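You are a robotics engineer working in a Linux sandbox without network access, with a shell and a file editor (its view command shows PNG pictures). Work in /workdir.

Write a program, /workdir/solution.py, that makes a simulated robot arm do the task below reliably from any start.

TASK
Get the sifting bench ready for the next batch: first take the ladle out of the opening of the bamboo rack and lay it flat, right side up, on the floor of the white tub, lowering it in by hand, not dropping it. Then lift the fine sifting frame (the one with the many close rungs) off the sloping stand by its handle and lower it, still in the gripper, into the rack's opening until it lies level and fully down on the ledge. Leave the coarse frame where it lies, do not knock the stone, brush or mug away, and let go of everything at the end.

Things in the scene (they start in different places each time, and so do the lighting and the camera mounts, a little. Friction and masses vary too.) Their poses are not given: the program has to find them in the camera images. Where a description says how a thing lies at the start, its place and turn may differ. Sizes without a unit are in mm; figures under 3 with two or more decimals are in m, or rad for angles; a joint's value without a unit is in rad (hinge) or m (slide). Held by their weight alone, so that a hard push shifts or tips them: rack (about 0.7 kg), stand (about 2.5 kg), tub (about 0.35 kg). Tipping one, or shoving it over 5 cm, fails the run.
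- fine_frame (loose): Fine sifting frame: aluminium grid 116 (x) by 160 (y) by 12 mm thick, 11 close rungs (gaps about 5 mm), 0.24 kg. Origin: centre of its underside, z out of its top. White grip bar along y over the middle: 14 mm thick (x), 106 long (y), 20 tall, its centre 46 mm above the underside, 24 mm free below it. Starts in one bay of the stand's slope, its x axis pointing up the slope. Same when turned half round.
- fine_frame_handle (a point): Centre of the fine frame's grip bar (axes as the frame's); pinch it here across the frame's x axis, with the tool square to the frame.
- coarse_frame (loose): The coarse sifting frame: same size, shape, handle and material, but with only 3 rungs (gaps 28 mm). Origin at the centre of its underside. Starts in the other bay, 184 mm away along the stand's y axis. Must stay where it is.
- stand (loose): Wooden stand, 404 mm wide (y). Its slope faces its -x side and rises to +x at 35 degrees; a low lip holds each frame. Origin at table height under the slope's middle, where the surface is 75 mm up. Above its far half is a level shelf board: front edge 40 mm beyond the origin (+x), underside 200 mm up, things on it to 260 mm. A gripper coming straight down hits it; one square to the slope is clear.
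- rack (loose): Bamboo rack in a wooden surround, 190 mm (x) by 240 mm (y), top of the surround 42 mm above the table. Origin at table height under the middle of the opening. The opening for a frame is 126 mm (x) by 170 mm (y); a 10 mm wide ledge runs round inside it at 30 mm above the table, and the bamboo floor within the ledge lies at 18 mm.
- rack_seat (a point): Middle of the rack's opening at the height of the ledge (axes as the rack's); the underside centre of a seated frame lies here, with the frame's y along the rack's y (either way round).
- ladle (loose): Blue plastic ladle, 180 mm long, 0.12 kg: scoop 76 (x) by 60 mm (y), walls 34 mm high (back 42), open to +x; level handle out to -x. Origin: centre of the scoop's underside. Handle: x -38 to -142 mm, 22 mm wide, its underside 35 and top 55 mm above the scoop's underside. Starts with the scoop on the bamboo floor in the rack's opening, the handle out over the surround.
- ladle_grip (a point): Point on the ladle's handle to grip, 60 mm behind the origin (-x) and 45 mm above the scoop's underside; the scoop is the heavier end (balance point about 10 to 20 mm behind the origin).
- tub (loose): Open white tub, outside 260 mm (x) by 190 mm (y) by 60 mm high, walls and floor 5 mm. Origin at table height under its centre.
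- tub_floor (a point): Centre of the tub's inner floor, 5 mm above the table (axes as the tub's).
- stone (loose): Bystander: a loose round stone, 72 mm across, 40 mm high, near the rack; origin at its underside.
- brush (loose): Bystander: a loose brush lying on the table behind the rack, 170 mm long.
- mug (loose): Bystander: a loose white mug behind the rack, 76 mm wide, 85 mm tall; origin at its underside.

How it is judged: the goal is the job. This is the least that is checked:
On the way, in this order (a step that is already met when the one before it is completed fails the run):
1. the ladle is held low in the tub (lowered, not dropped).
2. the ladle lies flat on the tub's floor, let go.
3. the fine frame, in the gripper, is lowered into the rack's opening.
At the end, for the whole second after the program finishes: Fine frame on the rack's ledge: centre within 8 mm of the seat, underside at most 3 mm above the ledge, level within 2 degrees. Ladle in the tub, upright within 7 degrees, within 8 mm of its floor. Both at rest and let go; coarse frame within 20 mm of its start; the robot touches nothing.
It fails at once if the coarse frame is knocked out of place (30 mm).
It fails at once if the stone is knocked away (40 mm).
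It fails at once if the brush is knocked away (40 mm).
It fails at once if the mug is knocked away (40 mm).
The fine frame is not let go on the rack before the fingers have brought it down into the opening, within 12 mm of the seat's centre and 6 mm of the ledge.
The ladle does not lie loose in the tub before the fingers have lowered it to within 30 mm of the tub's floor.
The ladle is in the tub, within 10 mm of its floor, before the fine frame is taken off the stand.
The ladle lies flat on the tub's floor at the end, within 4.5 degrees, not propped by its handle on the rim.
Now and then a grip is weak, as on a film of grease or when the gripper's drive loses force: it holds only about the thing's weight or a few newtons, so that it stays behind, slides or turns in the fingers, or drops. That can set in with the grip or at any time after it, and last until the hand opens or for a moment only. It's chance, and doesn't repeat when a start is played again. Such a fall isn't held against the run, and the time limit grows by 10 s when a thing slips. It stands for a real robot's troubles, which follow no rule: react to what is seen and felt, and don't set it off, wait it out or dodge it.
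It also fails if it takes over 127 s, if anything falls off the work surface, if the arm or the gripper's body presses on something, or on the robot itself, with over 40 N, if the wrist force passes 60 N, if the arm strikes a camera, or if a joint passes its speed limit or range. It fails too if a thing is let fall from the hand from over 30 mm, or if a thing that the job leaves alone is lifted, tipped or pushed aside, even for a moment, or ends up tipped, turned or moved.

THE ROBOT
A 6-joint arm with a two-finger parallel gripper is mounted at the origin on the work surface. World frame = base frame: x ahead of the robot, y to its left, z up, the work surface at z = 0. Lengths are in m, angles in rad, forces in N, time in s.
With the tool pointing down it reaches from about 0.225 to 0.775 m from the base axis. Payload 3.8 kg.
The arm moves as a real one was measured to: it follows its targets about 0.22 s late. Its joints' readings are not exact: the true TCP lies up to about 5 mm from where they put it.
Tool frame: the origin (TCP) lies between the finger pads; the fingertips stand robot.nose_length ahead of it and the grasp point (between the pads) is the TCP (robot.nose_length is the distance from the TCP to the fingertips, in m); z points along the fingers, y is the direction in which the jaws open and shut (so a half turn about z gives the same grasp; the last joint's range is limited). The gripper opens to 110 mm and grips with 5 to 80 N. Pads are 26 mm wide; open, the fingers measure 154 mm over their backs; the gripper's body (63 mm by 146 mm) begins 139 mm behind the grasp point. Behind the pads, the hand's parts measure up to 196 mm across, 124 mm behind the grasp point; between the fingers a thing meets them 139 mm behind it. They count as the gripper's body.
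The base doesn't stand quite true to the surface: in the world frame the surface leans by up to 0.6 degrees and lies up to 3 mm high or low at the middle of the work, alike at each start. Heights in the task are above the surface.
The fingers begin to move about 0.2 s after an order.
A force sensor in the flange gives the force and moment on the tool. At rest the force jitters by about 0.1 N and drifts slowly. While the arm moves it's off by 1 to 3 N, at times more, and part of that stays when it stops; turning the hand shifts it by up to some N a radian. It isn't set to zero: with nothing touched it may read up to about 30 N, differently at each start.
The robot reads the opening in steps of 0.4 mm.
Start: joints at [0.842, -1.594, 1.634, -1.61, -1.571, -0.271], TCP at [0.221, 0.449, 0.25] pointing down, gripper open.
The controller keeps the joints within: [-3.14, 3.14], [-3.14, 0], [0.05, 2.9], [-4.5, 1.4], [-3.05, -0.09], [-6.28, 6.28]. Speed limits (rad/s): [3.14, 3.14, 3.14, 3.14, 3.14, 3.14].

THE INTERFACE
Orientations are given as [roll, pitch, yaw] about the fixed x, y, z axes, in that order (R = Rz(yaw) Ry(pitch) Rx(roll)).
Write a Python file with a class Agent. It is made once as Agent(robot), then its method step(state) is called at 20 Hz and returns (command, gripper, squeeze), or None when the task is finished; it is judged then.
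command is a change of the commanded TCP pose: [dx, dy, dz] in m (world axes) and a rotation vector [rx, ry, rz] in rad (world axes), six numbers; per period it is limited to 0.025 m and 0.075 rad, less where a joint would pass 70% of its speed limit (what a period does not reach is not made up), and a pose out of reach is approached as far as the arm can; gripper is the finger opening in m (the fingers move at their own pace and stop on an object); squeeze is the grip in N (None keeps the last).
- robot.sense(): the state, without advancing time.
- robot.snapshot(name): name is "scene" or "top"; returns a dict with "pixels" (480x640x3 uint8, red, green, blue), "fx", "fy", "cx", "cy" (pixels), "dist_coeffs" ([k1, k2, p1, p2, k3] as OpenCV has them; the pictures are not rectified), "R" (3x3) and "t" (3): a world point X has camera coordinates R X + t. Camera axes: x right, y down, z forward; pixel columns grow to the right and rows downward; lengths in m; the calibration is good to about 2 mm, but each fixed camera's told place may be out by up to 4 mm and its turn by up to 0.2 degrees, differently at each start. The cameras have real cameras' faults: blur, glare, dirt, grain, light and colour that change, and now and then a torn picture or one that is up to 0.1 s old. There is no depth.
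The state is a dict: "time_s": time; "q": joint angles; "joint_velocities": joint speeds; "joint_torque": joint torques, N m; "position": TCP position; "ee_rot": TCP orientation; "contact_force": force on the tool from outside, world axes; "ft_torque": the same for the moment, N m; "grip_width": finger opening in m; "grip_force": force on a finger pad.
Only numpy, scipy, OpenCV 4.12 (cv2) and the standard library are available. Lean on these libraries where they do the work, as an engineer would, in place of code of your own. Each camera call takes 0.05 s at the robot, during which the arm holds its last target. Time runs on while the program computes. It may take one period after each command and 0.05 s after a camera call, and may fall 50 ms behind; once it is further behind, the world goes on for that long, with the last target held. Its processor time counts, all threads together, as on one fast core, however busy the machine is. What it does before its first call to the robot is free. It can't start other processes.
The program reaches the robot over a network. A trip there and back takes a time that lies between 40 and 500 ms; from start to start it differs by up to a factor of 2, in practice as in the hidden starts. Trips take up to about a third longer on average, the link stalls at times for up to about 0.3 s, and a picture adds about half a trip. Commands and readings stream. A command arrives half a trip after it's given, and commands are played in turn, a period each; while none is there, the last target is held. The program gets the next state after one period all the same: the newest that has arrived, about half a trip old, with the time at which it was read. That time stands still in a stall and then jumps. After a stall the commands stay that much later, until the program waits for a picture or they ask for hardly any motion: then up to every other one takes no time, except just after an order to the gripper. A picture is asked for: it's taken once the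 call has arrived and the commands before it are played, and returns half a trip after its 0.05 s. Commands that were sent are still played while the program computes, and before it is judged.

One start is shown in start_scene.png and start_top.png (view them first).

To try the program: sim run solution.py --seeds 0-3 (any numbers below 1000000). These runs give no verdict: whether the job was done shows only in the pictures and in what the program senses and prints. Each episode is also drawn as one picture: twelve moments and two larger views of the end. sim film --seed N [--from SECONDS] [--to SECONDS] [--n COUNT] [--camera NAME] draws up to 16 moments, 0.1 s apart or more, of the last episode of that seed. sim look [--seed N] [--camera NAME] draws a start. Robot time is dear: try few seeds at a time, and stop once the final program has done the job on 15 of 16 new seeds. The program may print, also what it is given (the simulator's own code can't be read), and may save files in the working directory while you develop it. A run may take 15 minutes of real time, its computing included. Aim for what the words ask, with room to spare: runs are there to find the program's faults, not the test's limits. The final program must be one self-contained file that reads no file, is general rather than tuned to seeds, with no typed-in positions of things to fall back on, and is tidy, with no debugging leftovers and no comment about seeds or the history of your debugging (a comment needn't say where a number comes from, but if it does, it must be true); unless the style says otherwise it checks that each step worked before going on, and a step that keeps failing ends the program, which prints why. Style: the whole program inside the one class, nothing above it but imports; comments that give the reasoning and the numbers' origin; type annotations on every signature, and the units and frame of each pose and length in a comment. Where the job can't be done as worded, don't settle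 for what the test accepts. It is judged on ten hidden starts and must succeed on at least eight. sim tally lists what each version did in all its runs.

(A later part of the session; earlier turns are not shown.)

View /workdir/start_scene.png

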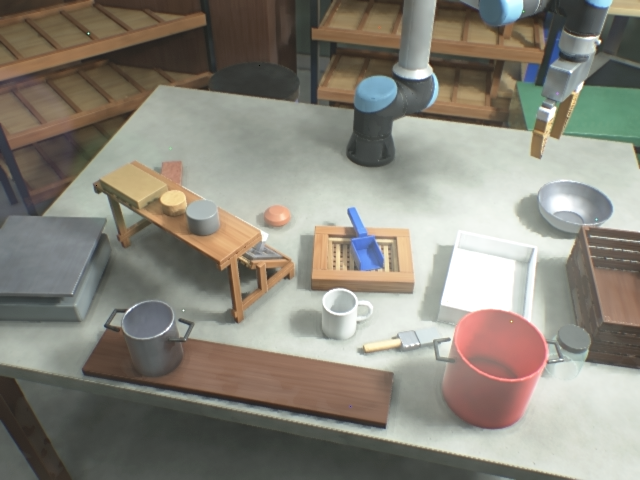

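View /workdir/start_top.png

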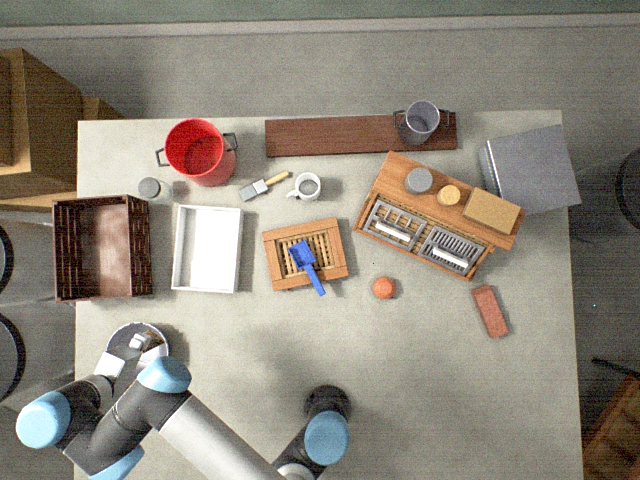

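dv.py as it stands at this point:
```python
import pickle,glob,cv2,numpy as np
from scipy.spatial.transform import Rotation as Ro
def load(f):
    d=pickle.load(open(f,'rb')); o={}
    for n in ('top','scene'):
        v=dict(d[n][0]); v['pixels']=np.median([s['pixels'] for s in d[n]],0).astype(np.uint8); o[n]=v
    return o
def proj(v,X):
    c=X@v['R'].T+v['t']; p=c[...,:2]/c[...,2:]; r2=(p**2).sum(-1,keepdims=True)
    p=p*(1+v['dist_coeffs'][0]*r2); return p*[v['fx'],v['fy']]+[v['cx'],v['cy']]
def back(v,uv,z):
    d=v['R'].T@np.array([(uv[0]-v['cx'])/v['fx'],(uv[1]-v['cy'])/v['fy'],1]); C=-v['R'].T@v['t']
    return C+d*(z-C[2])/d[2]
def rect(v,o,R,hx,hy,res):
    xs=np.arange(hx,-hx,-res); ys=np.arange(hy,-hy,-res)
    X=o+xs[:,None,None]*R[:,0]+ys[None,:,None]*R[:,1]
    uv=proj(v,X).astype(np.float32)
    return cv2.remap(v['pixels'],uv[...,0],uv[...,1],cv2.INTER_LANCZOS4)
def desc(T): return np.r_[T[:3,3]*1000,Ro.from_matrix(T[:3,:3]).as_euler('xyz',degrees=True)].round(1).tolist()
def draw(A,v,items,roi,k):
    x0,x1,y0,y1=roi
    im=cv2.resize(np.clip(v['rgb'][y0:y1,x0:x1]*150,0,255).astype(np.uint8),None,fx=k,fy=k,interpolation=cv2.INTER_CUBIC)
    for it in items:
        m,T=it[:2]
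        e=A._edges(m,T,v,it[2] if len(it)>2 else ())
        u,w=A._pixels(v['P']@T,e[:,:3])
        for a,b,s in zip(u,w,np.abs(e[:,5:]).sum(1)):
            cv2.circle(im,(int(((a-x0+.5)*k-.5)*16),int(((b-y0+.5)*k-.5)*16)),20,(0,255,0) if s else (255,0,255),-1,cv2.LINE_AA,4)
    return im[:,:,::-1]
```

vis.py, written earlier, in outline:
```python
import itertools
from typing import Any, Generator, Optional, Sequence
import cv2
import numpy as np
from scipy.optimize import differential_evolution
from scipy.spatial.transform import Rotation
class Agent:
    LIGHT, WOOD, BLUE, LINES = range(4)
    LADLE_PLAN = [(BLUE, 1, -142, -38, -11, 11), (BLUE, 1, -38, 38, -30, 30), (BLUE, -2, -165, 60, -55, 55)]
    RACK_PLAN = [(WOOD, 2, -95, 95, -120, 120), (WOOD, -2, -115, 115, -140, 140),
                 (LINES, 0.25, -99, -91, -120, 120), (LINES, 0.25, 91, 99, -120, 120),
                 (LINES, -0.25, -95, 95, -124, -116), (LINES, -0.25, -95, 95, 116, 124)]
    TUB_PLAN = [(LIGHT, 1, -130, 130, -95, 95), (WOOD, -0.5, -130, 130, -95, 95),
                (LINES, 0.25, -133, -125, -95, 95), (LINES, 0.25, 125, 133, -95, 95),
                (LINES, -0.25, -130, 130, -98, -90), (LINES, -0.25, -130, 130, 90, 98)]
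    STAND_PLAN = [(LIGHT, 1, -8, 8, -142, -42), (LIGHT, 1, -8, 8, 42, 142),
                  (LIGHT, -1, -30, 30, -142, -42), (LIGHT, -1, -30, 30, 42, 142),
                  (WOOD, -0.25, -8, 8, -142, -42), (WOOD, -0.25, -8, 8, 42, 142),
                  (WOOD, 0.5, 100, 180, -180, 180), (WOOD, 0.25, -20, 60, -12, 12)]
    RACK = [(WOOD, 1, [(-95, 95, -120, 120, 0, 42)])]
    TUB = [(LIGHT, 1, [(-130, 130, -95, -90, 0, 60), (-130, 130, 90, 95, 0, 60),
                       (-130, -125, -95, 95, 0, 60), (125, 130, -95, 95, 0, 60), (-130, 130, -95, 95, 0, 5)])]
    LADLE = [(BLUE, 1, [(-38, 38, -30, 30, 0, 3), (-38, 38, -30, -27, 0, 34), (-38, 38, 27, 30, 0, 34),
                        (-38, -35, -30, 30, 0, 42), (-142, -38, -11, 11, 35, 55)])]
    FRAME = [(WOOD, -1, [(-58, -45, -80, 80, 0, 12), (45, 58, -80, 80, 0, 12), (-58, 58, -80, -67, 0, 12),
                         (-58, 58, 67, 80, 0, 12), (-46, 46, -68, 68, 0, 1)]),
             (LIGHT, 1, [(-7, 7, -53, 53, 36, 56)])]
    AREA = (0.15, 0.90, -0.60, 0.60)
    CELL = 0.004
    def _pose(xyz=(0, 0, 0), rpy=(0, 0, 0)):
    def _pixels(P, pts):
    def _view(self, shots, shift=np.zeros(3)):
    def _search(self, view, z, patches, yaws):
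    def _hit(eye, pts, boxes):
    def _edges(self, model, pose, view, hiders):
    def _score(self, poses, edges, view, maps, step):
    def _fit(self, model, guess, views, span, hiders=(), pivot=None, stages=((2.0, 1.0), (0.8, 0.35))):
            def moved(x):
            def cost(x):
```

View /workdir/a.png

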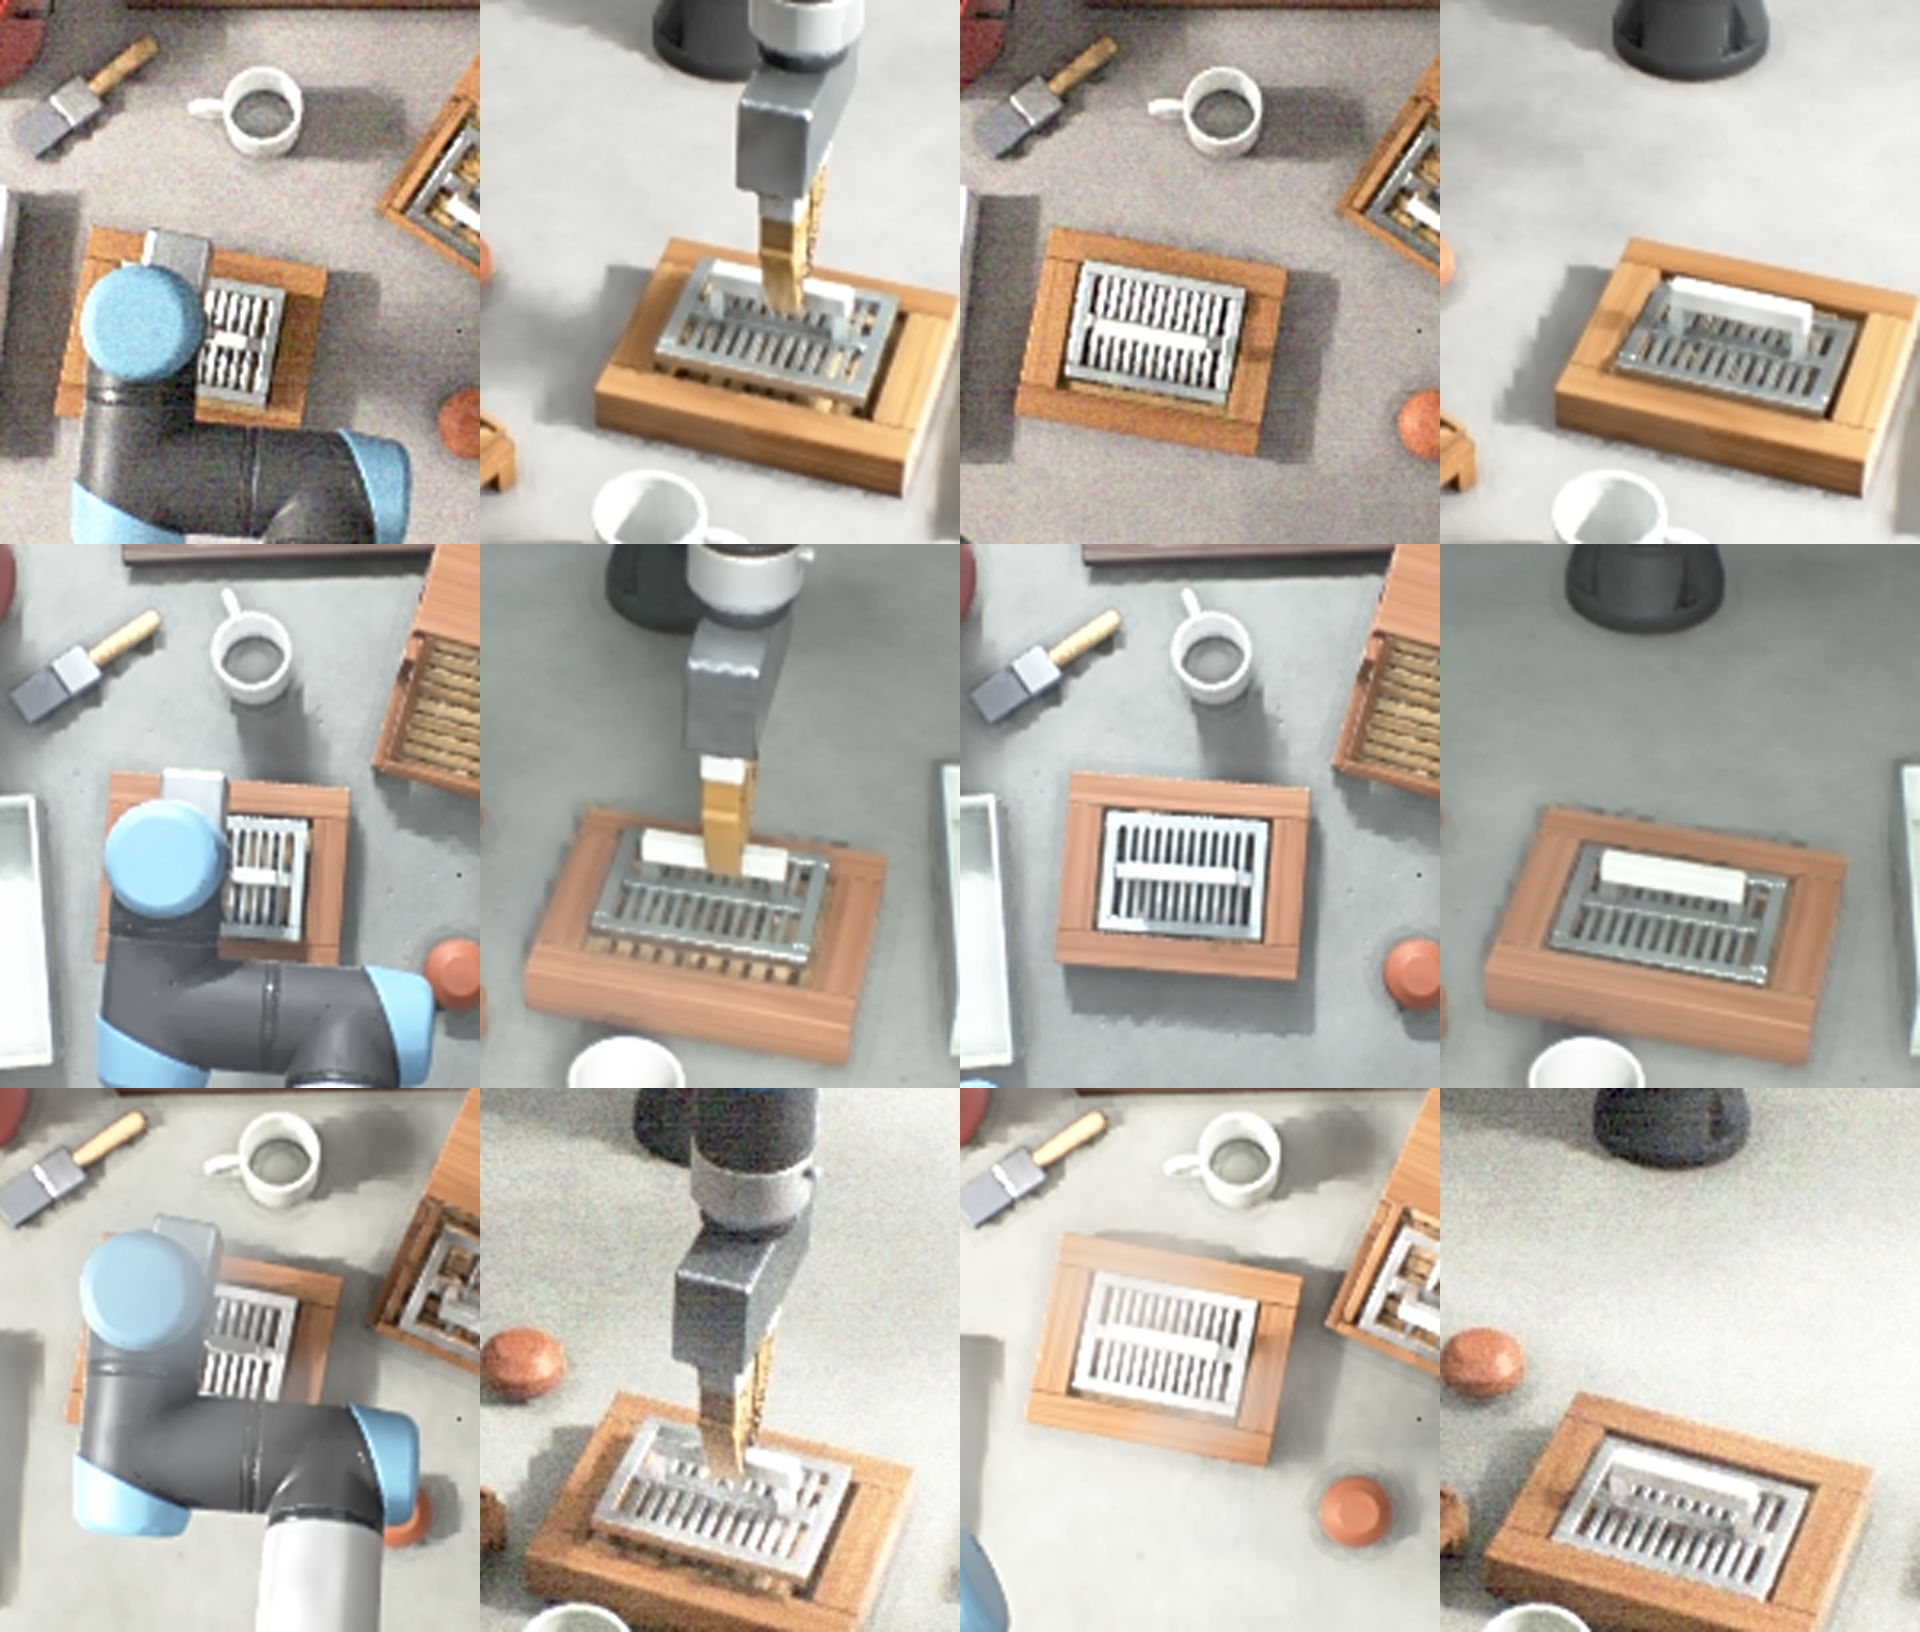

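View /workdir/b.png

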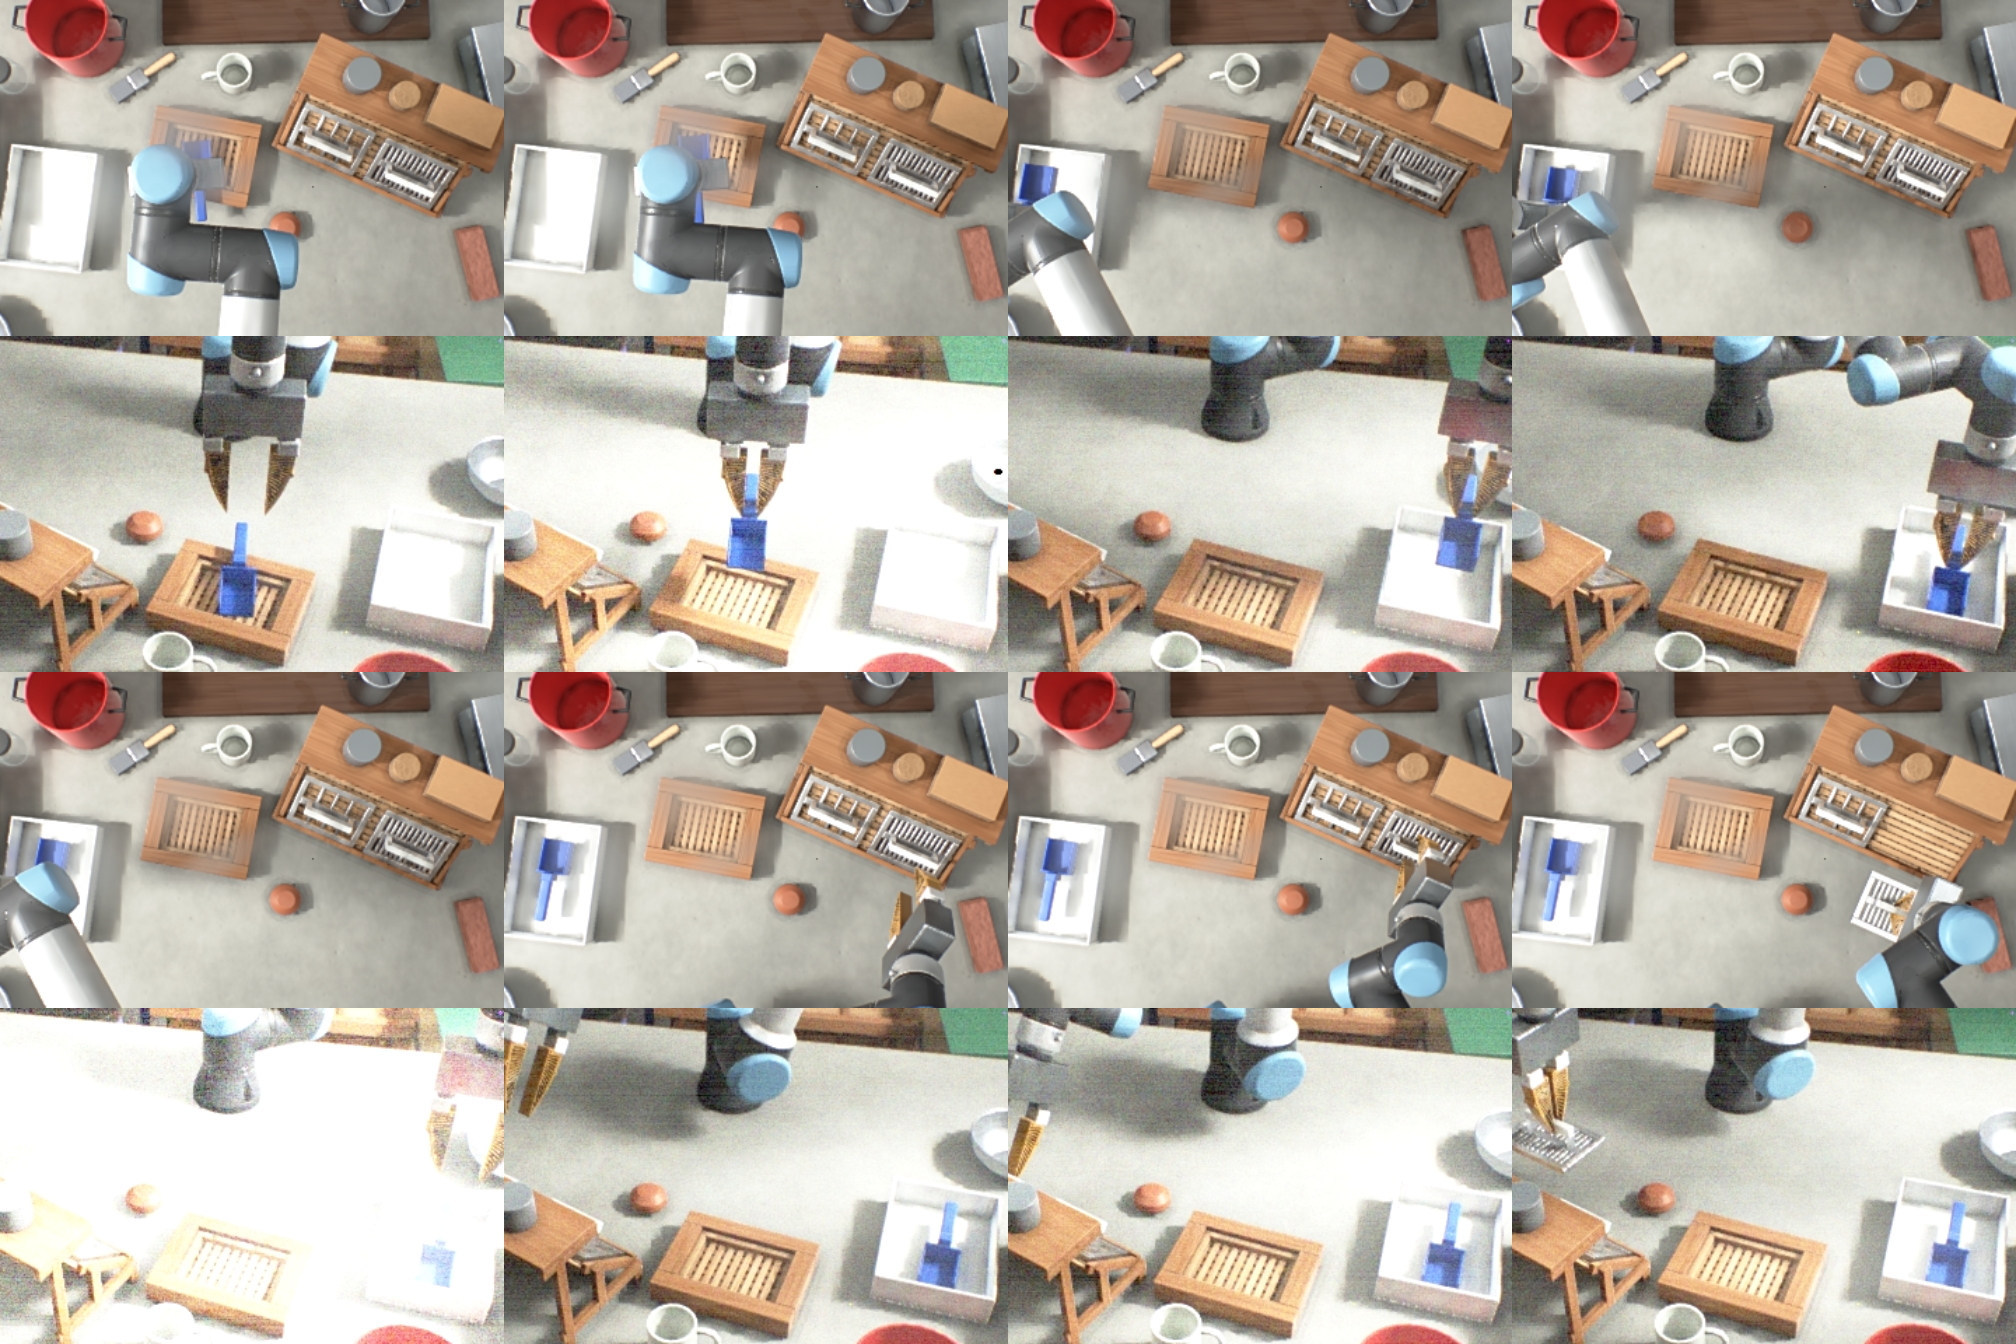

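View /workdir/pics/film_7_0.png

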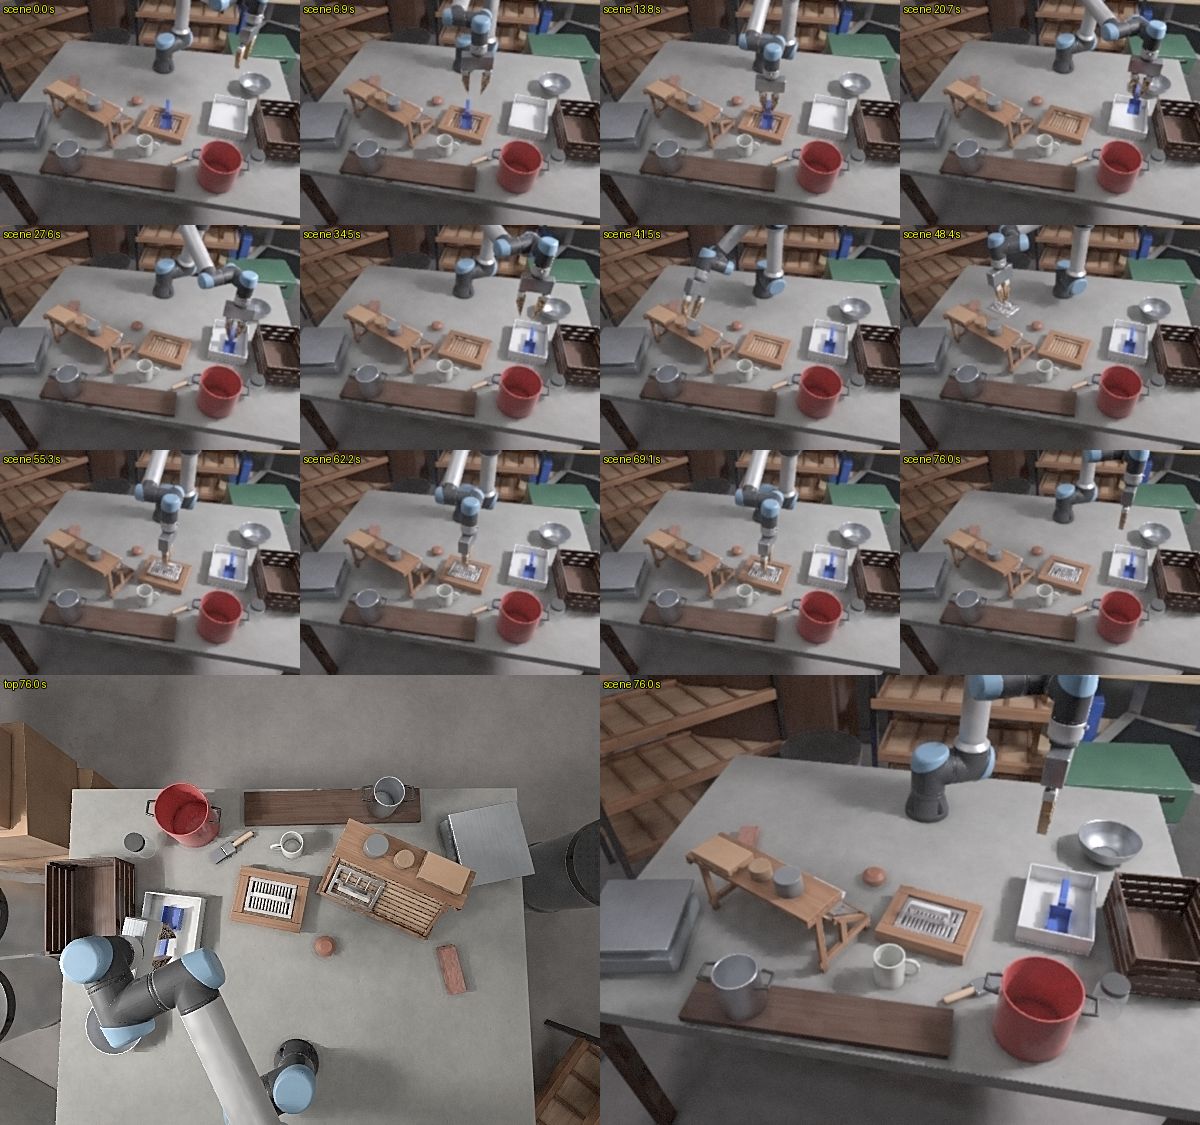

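```bash
cd /workdir; cat > t5.py <<'E'
from dv import *
from vis import Agent
np.set_printoptions(suppress=True,linewidth=200)
A=Agent();P=A._pose
DH=[(0.1625,0,np.pi/2),(0,-0.425,0),(0,-0.3922,0),(0.1333,0,np.pi/2),(0.0997,0,-np.pi/2),(0.0996,0,0)]
def fk(q):
    T=P(rpy=(0,0,np.pi));o=[]
    for a,(d,l,al) in zip(q,DH):
        T=T@P((0,0,d),(0,0,a))@P((l,0,0),(al,0,0));o.append(T)
    return o
def hiders(st):
    F=fk(st['q']);H=P(st['position'],st['ee_rot']);w=st['grip_width']*500
    return [(H,[(-18,18,-w-14,w+14,-30,22),(-18,18,-w-45,w+45,-140,-30),(-37,37,-78,78,-230,-130)]),
      (F[4],[(-43,43,-43,43,-60,120),(-43,43,-43,160,-43,43)]),(F[3],[(-43,43,-190,0,-43,43)]),(F[2],[(0,392,-45,45,-40,55)])]
rows=[]
for f in sorted(glob.glob('logs/e*.pkl')):
    L=pickle.load(open(f,'rb'));S={t:(d,c,s) for t,d,c,s in L['shots']};r=L['r']
    for t in ('start','atframe'):
        s=S[t][2];print(t,desc(np.linalg.inv(fk(s['q'])[5])@P(s['position'],s['ee_rot'])))
    rack=r['rack']
    r2,_=A._fit(A.RACK,rack,[A._view(S['start'][0]['scene'])],(0.025,0.02,0,0,0,0.03));shift=rack[:3,3]-r2[:3,3];print(f,shift)
    row=[];row2=[]
    for t in ('aboverack','hover','down','end'):
        d,c,s=S[t]
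        V=[A._view(d['top']),A._view(d['scene'],shift)]
        g=c@np.linalg.inv(P((0,0,0.048),(np.pi,0,np.pi/2))) if t!='end' else rack@P((0,0,.033))
        if g[0,0]<0:g=g@P(rpy=(0,0,np.pi))
        hid=hiders(s)+[(rack,[(-95,-63,-120,120,0,41),(63,95,-120,120,0,41),(-95,95,-120,-85,0,41),(-95,95,85,120,0,41)])]
        T,q=A._fit(A.FRAME,g,V,(.015,.015,.015,.1,.03 if t!='end' else .15,.03),hid)
        rr,_=A._fit(A.RACK,rack,V,(.008,.008,0,0,0,.03),hid[:-1])
        print(t,desc(np.linalg.inv(rack)@T),round(q,2),'err',desc(np.linalg.inv(g)@T),'rack',desc(np.linalg.inv(rack)@rr))
        row.append(draw(A,V[0],[(A.FRAME,T,hid)],(250,360,180,290),4.4));row2.append(draw(A,V[1],[(A.FRAME,T,hid)],(310,420,205,285),4.4))
    rows+=[np.hstack(row),np.hstack(row2)]
cv2.imwrite('a.png',np.vstack(rows[:4]))
E
python3 t5.py
```

View /workdir/a.png

```text
start [-0.6, -0.3, 222.2, -0.0, 0.0, 90.0]
atframe [-0.8, 0.6, 222.3, 0.0, -0.0, 90.0]
logs/e4708.pkl [ 0.00496079 -0.00277139  0.        ]
aboverack [6.4, -2.6, 85.2, -1.6, -2.2, 0.9] 0.4 err [6.4, -2.6, -4.8, -1.6, -2.2, 0.9] rack [-0.5, -2.4, 0.0, 0.0, 0.0, 0.8]
hover [5.6, -1.8, 52.5, -1.3, -1.1, 1.1] 0.49 err [5.6, -1.8, -1.5, -1.3, -1.1, 1.1] rack [-0.3, 0.2, 0.0, 0.0, 0.0, -0.0]
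down [7.5, -1.7, 38.6, -1.1, -2.0, 1.2] 0.51 err [7.5, -1.7, -0.1, -1.1, -2.0, 1.2] rack [-0.1, 0.4, 0.0, 0.0, 0.0, -0.0]
end [9.7, -1.1, 35.9, -0.1, -6.4, 0.3] 0.53 err [9.7, -1.1, 2.9, -0.1, -6.4, 0.3] rack [0.1, 0.1, 0.0, 0.0, 0.0, 0.1]
start [-0.6, -0.3, 222.2, 0.0, 0.0, 90.0]
atframe [0.7, -0.6, 222.2, 0.0, 0.0, 90.0]
logs/e4804.pkl [-0.006827    0.00544373  0.        ]
aboverack [-0.9, -1.2, 84.4, -0.7, -2.0, 1.2] 0.47 err [-0.9, -1.2, -5.6, -0.7, -2.0, 1.2] rack [0.2, -0.2, 0.0, 0.0, 0.0, 0.2]
hover [-0.2, -0.7, 50.3, -0.4, -1.2, 0.6] 0.5 err [-0.2, -0.7, -3.7, -0.4, -1.2, 0.6] rack [-0.3, -0.1, 0.0, 0.0, 0.0, 0.1]
down [-0.3, -1.2, 29.9, -1.3, 0.2, 0.9] 0.51 err [-0.3, -1.2, -1.9, -1.3, 0.2, 0.9] rack [-0.1, 0.1, 0.0, 0.0, 0.0, 0.0]
end [0.3, -0.7, 30.7, -0.2, 0.1, 0.3] 0.53 err [0.3, -0.7, -2.3, -0.2, 0.1, 0.3] rack [-0.3, -0.1, 0.0, 0.0, 0.0, 0.1]
start [-0.6, -0.3, 222.2, 0.0, 0.0, 90.0]
atframe [0.9, -0.5, 222.3, 0.0, 0.0, 90.0]
logs/e5501.pkl [0.01399571 0.00106676 0.        ]
aboverack [4.0, -0.6, 84.3, -1.0, -2.3, 1.0] 0.31 err [4.0, -0.6, -5.7, -1.0, -2.3, 1.0] rack [-0.5, 0.0, 0.0, 0.0, 0.0, 0.3]
hover [2.8, 0.5, 55.7, -1.3, -2.3, 0.3] 0.36 err [2.8, 0.5, 1.7, -1.3, -2.3, 0.3] rack [-0.2, 0.1, 0.0, 0.0, 0.0, 0.2]
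down [3.9, 0.0, 29.8, -1.7, 0.8, 0.5] 0.38 err [3.9, 0.0, 1.3, -1.7, 0.8, 0.5] rack [0.2, 0.3, 0.0, 0.0, 0.0, 0.2]
end [4.9, 0.4, 31.1, -1.5, 0.6, 0.4] 0.4 err [4.9, 0.4, -1.9, -1.5, 0.6, 0.4] rack [0.8, -0.2, 0.0, 0.0, 0.0, 0.0]
```

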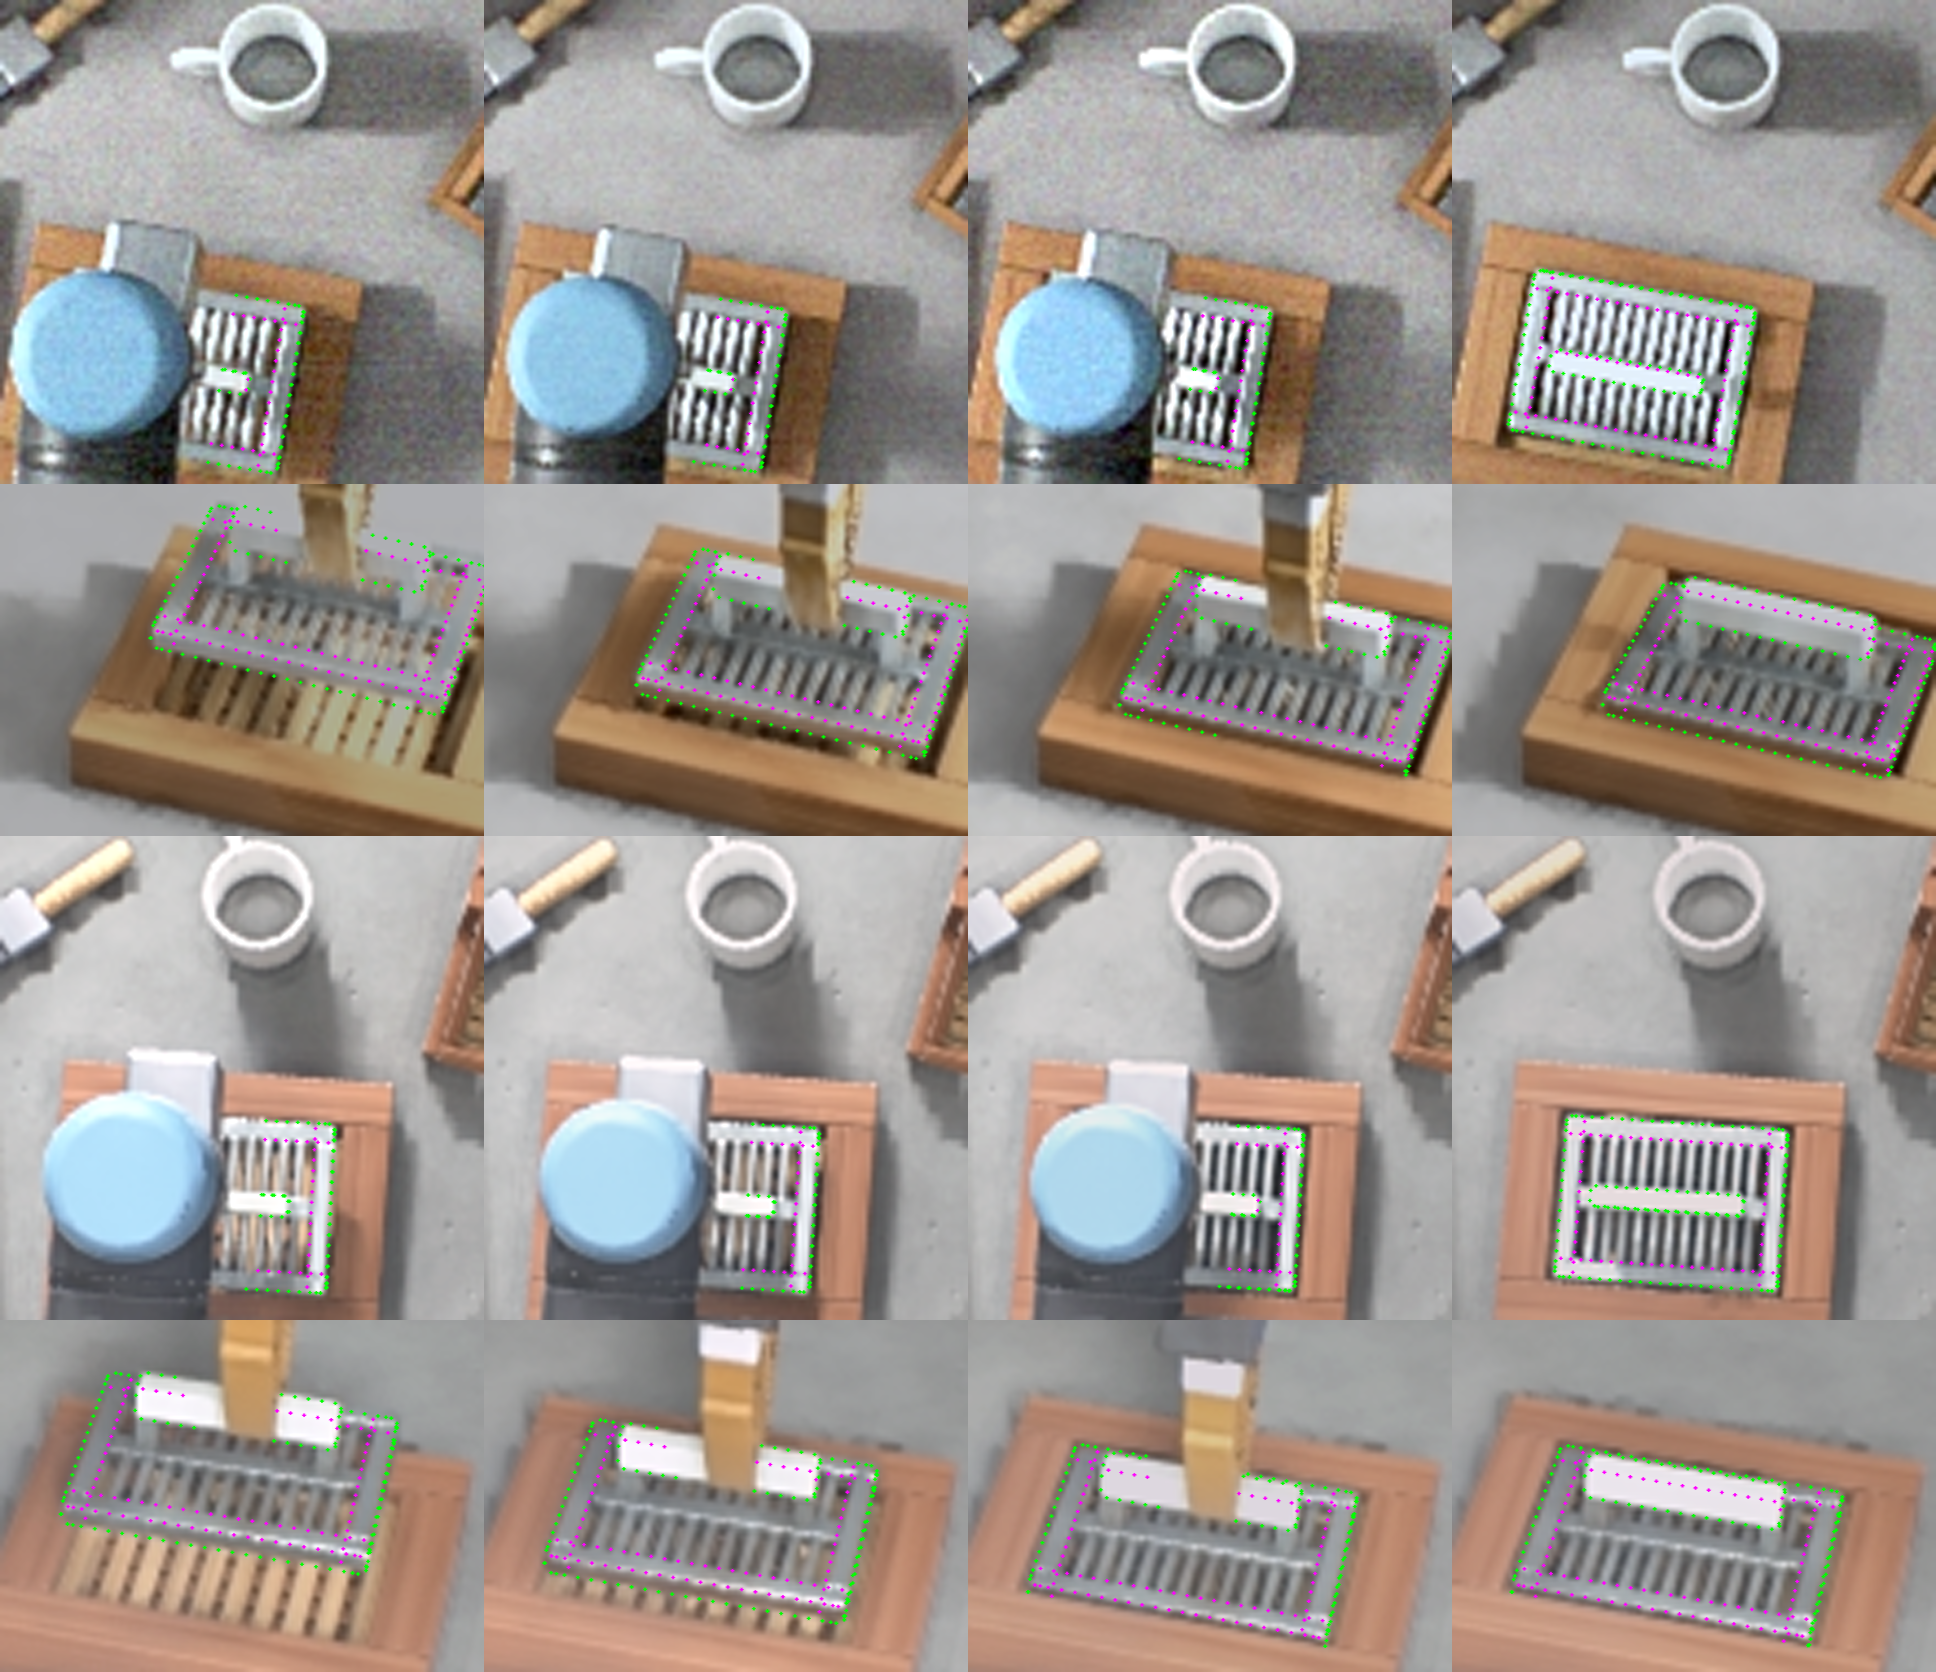

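```bash
cd /workdir; cat > t6.py <<'E'
from dv import *
from vis import Agent
np.set_printoptions(suppress=True,linewidth=200,precision=1)
A=Agent();P=A._pose
R1=A.RACK
R2=[(1,1,[(-95,-63,-120,120,0,42),(63,95,-120,120,0,42),(-63,63,-120,-85,0,42),(-63,63,85,120,0,42),(-64,64,-86,86,0,18)])]
R3=[(1,1,R2[0][2]+[(-63,-53,-85,85,18,30),(53,63,-85,85,18,30),(-53,53,-85,-75,18,30),(-53,53,75,85,18,30)])]
for f in sorted(glob.glob('logs/e*.pkl')):
    L=pickle.load(open(f,'rb'));S={t:(d,c,s) for t,d,c,s in L['shots']};r=L['r'];rack=r['rack'];print(f)
    for cam in ('top','scene'):
        shots=S['start'][0][cam]+sum([S[t][0][cam] for t in('abovetub','lowtub','released','aboveframe','atframe','level')],[])
        print(cam,'sat',np.array([(s['pixels'][200:300,250:450].max(2)>250).mean()*100 for s in shots]))
        for M in (R1,R2,R3):
            o=np.array([desc(np.linalg.inv(rack)@A._fit(M,rack,[A._view([s])],(0.025,0.02,0,0,0,0.03))[0]) for s in shots])
            print('  x',o[:,0],'y',o[:,1],'yaw',o[:,5].mean().round(2),o[:,5].std().round(2))
    d,c,s=S['end'];
    g=rack@P((0,0,.033))
    T,q=A._fit(A.FRAME,g,[A._view(d['top'])],(.015,.015,0,0,0,.03));print('frame top',desc(np.linalg.inv(rack)@T))
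    T,q=A._fit(A.FRAME,g,[A._view(d['scene'])],(.025,.015,0,0,0,.03));print('frame scene',desc(np.linalg.inv(rack)@T))
    # tears
    for cam in ('top','scene'):
        G=np.array([cv2.GaussianBlur(s['pixels'].mean(2),(0,0),1) for t,d,_,_ in L['shots'] for s in d[cam]]);G/=G.mean((1,2),keepdims=True)
        D=np.abs(G-np.median(G,0))[:,:,np.r_[0:70,580:640]].mean(2);print(cam,'rowdev',(cv2.blur(D,(15,1)).max(1)*100))
E
python3 t6.py
```

```bash
cd /workdir; cat > t7.py <<'E'
from dv import *
from vis import Agent
A=Agent();cv2.setNumThreads(1)
ds=[pickle.load(open(f,'rb'))['top'][:3] for f in sorted(glob.glob('data/g*.pkl'))]
for f in sorted(glob.glob('looks/top*')): ds.append([dict(ds[1][0],pixels=cv2.imread(f)[:,:,::-1].copy())])
for i,d in enumerate(ds):
    top=A._view(d); r=A.survey(top);o=[]
    for T,q in r['frames']:
        gx,gy=np.meshgrid(np.linspace(0.018,0.04,8),np.linspace(-0.058,0.058,101)[:-1])
        u,v=A._pixels(top['P']@T,np.c_[gx.ravel(),gy.ravel(),np.full(gx.size,0.008)])
        m=cv2.remap(top['maps'],u.reshape(gx.shape),v.reshape(gx.shape),cv2.INTER_LINEAR).mean(1)
        y=gy[:,0];amp=lambda s,p:abs(((s-s.mean())*np.exp(2j*np.pi*y/p)).mean())
        o.append((m[:,1].mean(),amp(m[:,0],.0116),amp(m[:,1],.0345)))
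    o=np.array(o);o=o[np.argsort(o[:,0])];print(i,o[0].round(3),o[1].round(3),(o[0]/o[1]).round(2))
E
python3 t7.py
```

```text
logs/e4708.pkl
top sat [0.7 0.8 0.9 0.9 0.9 1.  1.1 2.2 1.2]
  x [-0.1  0.1 -0.1  0.1  0.1  0.  -0.1 -0.1 -0.1] y [ 0.1  0.   0.2  0.5  0.3  0.2 -0.3 -0.2 -0. ] yaw -0.01 0.09
  x [-0.1  0.   0.4  0.1  0.6  0.4  0.2  0.1  0.5] y [0.2 0.1 0.3 0.8 0.5 0.6 0.3 0.3 0.2] yaw -0.03 0.16
  x [-0.1  0.1  0.3  0.3  0.4  0.1  0.2  0.1  0.4] y [1.1 1.  1.2 1.3 1.  1.4 1.1 1.1 0.7] yaw 0.08 0.14
scene sat [2.  4.7 5.3 2.8 2.1 4.7 7.5 8.6 7.8]
  x [-5.4 -5.3 -5.4 -5.1 -4.8 -5.  -5.1 -5.3 -5.1] y [2.3 2.  1.6 3.8 2.7 2.1 1.9 1.7 1.9] yaw 0.22 0.22
  x [-5.1 -5.1 -5.2 -4.4 -4.5 -4.4 -4.6 -4.4 -4.5] y [2.5 2.3 2.1 3.9 2.9 2.3 1.9 1.5 2. ] yaw 0.17 0.27
  x [-4.7 -4.7 -4.7 -4.5 -4.5 -4.4 -4.6 -4.5 -4.6] y [2.9 2.8 2.7 4.2 2.8 2.9 2.6 2.5 2.7] yaw 0.04 0.25
frame top [6.1, -1.7, 33.0, 0.0, 0.0, 0.3]
frame scene [-3.4, 1.1, 33.0, 0.0, 0.0, -1.0]
top rowdev [31.5 31.3 32.5  4.3  2.6  2.7  4.8  3.6  2.6  3.4  2.9  2.9  3.6  3.7  3.5  4.2  3.7  3.3]
scene rowdev [15.4 13.7 14.   5.  19.7  4.   4.9  7.2  7.3  6.9  5.   5.6 13.6  4.6  4.   5.7  4.2  5.2]
logs/e4804.pkl
top sat [1.9 0.7 1.9 2.8 2.9 2.8 5.1 5.3 3.8]
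  x [-0.2 -0.  -0.2 -0.2 -0.1 -0.1 -0.3 -0.1 -0.2] y [-0.1 -0.2 -0.1 -0.1 -0.2 -0.  -0.3 -0.3 -0.3] yaw -0.02 0.08
  x [0.6 0.5 0.5 0.3 0.5 0.4 0.3 0.4 0.4] y [-0.2 -0.2 -0.2  0.1 -0.1 -0.1  0.3  0.1  0.3] yaw 0.28 0.04
  x [0.8 0.9 0.7 0.7 0.8 0.7 0.7 0.8 0.9] y [0.  0.1 0.2 1.  0.7 0.7 0.8 0.8 0.9] yaw 0.03 0.09
scene sat [ 0.   1.   1.1 10.2  0.8  0.7  0.   0.   1.1]
  x [7.2 7.  7.2 7.  7.  7.1 7.2 7.2 7.2] y [-4.8 -4.8 -4.8 -4.8 -4.9 -4.8 -4.9 -4.9 -4.9] yaw 0.21 0.06
  x [7.6 7.6 7.7 7.2 6.6 7.4 8.1 7.5 8. ] y [-5.2 -5.2 -5.2 -5.3 -5.3 -5.3 -5.3 -5.2 -5.3] yaw 0.17 0.12
  x [7.2 7.2 7.2 6.6 6.1 6.4 6.5 6.7 7. ] y [-4.9 -4.9 -4.9 -4.9 -5.  -5.  -5.1 -4.9 -4.9] yaw 0.11 0.06
frame top [-0.1, -0.9, 33.0, 0.0, 0.0, 0.4]
frame scene [8.9, -5.0, 33.0, 0.0, 0.0, 0.5]
top rowdev [30.4 31.9 30.4  0.6  3.   0.7  0.4  0.7  0.6  1.4  0.8  0.3  1.1  0.4  1.4  0.3  0.6  0.7]
scene rowdev [ 7.   6.5  6.1  4.9  5.   4.3  6.9  3.4  4.2 11.8  6.5  4.9  4.8  3.8  3.9  4.4  3.7  4.5]
logs/e5501.pkl
top sat [0.7 2.1 2.6 0.1 1.7 0.5 2.6 2.6 3.6]
  x [ 0.  -0.1 -0.1  0.1  0.1  0.2  0.1  0.1  0.2] y [-0.  -0.1 -0.1  0.3  0.1  0.  -0.  -0.1 -0.2] yaw 0.06 0.07
  x [-0.9 -1.  -1.   0.6  0.5  0.4 -0.2 -0.2 -0.2] y [0.3 0.3 0.2 0.5 0.2 0.2 0.2 0.2 0.2] yaw 0.17 0.23
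  x [-0.9 -0.9 -1.  -0.3  0.  -0.3 -0.8 -0.7 -0.8] y [0.8 0.7 0.7 1.  0.8 0.8 0.8 0.8 0.7] yaw 0.02 0.16
scene sat [39.3  4.5 10.6  2.5  1.3 87.8  4.8 28.1  8.9]
  x [-13.4 -13.3 -13.5 -13.9 -13.9 -12.9 -13.5 -14.  -13.6] y [-5.9 -3.6 -3.8 -3.2 -3.3 -5.1 -3.6 -4.  -4.2] yaw 0.12 0.18
  x [-13.4 -13.9 -14.  -13.7 -13.3 -13.2 -13.3 -13.7 -13.4] y [-6.2 -3.2 -3.2 -2.8 -2.8 -5.2 -3.1 -3.9 -3.7] yaw 0.03 0.35
  x [-13.9 -13.9 -14.2 -13.6 -13.8 -13.3 -13.9 -13.9 -13.7] y [-7.3 -2.5 -2.7 -2.  -2.5 -7.5 -2.4 -2.7 -2.4] yaw -0.04 0.16
frame top [5.1, -0.5, 33.0, 0.0, 0.0, 0.2]
frame scene [-8.7, -2.1, 33.0, 0.0, 0.0, 0.2]
top rowdev [52.2 45.7 43.7  2.8  2.4  2.7 19.3  1.8 26.5  1.5  1.5  1.5  1.7  2.   1.6  4.6  3.4  3.6]
scene rowdev [14.8 18.1 20.6 11.9 10.7 14.8 18.5 17.5 33.5 13.4 10.4 14.4 14.6 10.6 14.4 13.7 13.4 13.2]
```

```text
0 [-0.01   0.187  0.002] [0.318 0.04  0.108] [-0.03  4.66  0.01]
1 [-0.018  0.174  0.002] [0.324 0.037 0.102] [-0.06  4.71  0.02]
2 [-0.029  0.18   0.003] [0.378 0.038 0.116] [-0.08  4.78  0.03]
3 [0.058 0.073 0.006] [0.298 0.022 0.091] [0.19 3.27 0.06]
4 [-0.052  0.218  0.001] [0.323 0.044 0.127] [-0.16  4.92  0.01]
5 [-0.01   0.18   0.003] [0.336 0.037 0.098] [-0.03  4.92  0.03]
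6 [-0.016  0.115  0.003] [0.318 0.018 0.098] [-0.05  6.43  0.03]
7 [-0.036  0.156  0.004] [0.309 0.029 0.12 ] [-0.12  5.33  0.03]
8 [-0.028  0.186  0.002] [0.362 0.041 0.124] [-0.08  4.53  0.01]
9 [0.002 0.147 0.003] [0.33  0.026 0.098] [0.01 5.67 0.03]
10 [0.092 0.097 0.003] [0.472 0.025 0.116] [0.19 3.86 0.02]
11 [-0.009  0.119  0.004] [0.252 0.038 0.091] [-0.04  3.16  0.05]
12 [-0.048  0.116  0.003] [0.297 0.025 0.101] [-0.16  4.58  0.03]
13 [0.012 0.15  0.008] [0.343 0.021 0.091] [0.03 7.03 0.09]
14 [0.003 0.164 0.002] [0.317 0.019 0.085] [0.01 8.43 0.02]
15 [-0.029  0.129  0.001] [0.328 0.024 0.103] [-0.09  5.39  0.01]
16 [-0.028  0.281  0.001] [0.351 0.066 0.13 ] [-0.08  4.27  0.01]
17 [-0.024  0.182  0.001] [0.287 0.043 0.104] [-0.09  4.25  0.01]
18 [0.    0.102 0.004] [0.37  0.018 0.122] [0.   5.65 0.03]
19 [-0.031  0.2    0.003] [0.222 0.038 0.084] [-0.14  5.25  0.03]
20 [-0.002  0.065  0.001] [0.136 0.014 0.048] [-0.02  4.58  0.03]
21 [-0.043  0.243  0.002] [0.33  0.046 0.124] [-0.13  5.3   0.02]
22 [-0.012  0.133  0.001] [0.242 0.022 0.073] [-0.05  6.14  0.02]
23 [-0.013  0.141  0.001] [0.23  0.025 0.078] [-0.06  5.68  0.01]
24 [-0.026  0.171  0.003] [0.346 0.032 0.104] [-0.07  5.29  0.02]
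25 [-0.008  0.286  0.001] [0.295 0.079 0.113] [-0.03  3.6   0.01]
26 [-0.012  0.174  0.002] [0.347 0.035 0.102] [-0.03  5.    0.02]
27 [-0.012  0.047  0.004] [0.193 0.016 0.067] [-0.06  2.99  0.06]
28 [-0.02   0.133  0.001] [0.312 0.022 0.09 ] [-0.06  6.07  0.02]
29 [-0.054  0.059  0.001] [0.236 0.015 0.073] [-0.23  3.98  0.02]
30 [-0.018  0.16   0.001] [0.306 0.045 0.1  ] [-0.06  3.58  0.01]
31 [0.096 0.068 0.004] [0.284 0.016 0.073] [0.34 4.33 0.05]
32 [-0.025  0.122  0.002] [0.323 0.037 0.112] [-0.08  3.28  0.02]
33 [-0.044  0.185  0.007] [0.192 0.048 0.09 ] [-0.23  3.83  0.08]
34 [-0.025  0.14   0.003] [0.332 0.035 0.115] [-0.07  3.95  0.03]
35 [-0.     0.136  0.008] [0.343 0.025 0.086] [-0.    5.47  0.09]
36 [-0.001  0.122  0.003] [0.312 0.024 0.083] [-0.    5.03  0.03]
37 [-0.02   0.217  0.002] [0.387 0.045 0.102] [-0.05  4.78  0.02]
38 [-0.03   0.144  0.006] [0.285 0.029 0.083] [-0.11  4.93  0.07]
39 [0.009 0.136 0.003] [0.311 0.027 0.1  ] [0.03 5.   0.03]
40 [-0.009  0.216  0.001] [0.306 0.053 0.107] [-0.03  4.09  0.01]
41 [-0.002  0.097  0.006] [0.316 0.018 0.082] [-0.01  5.3   0.08]
42 [-0.052  0.174  0.   ] [0.284 0.053 0.12 ] [-0.18  3.26  0.  ]
43 [-0.007  0.153  0.001] [0.311 0.043 0.106] [-0.02  3.57  0.01]
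```

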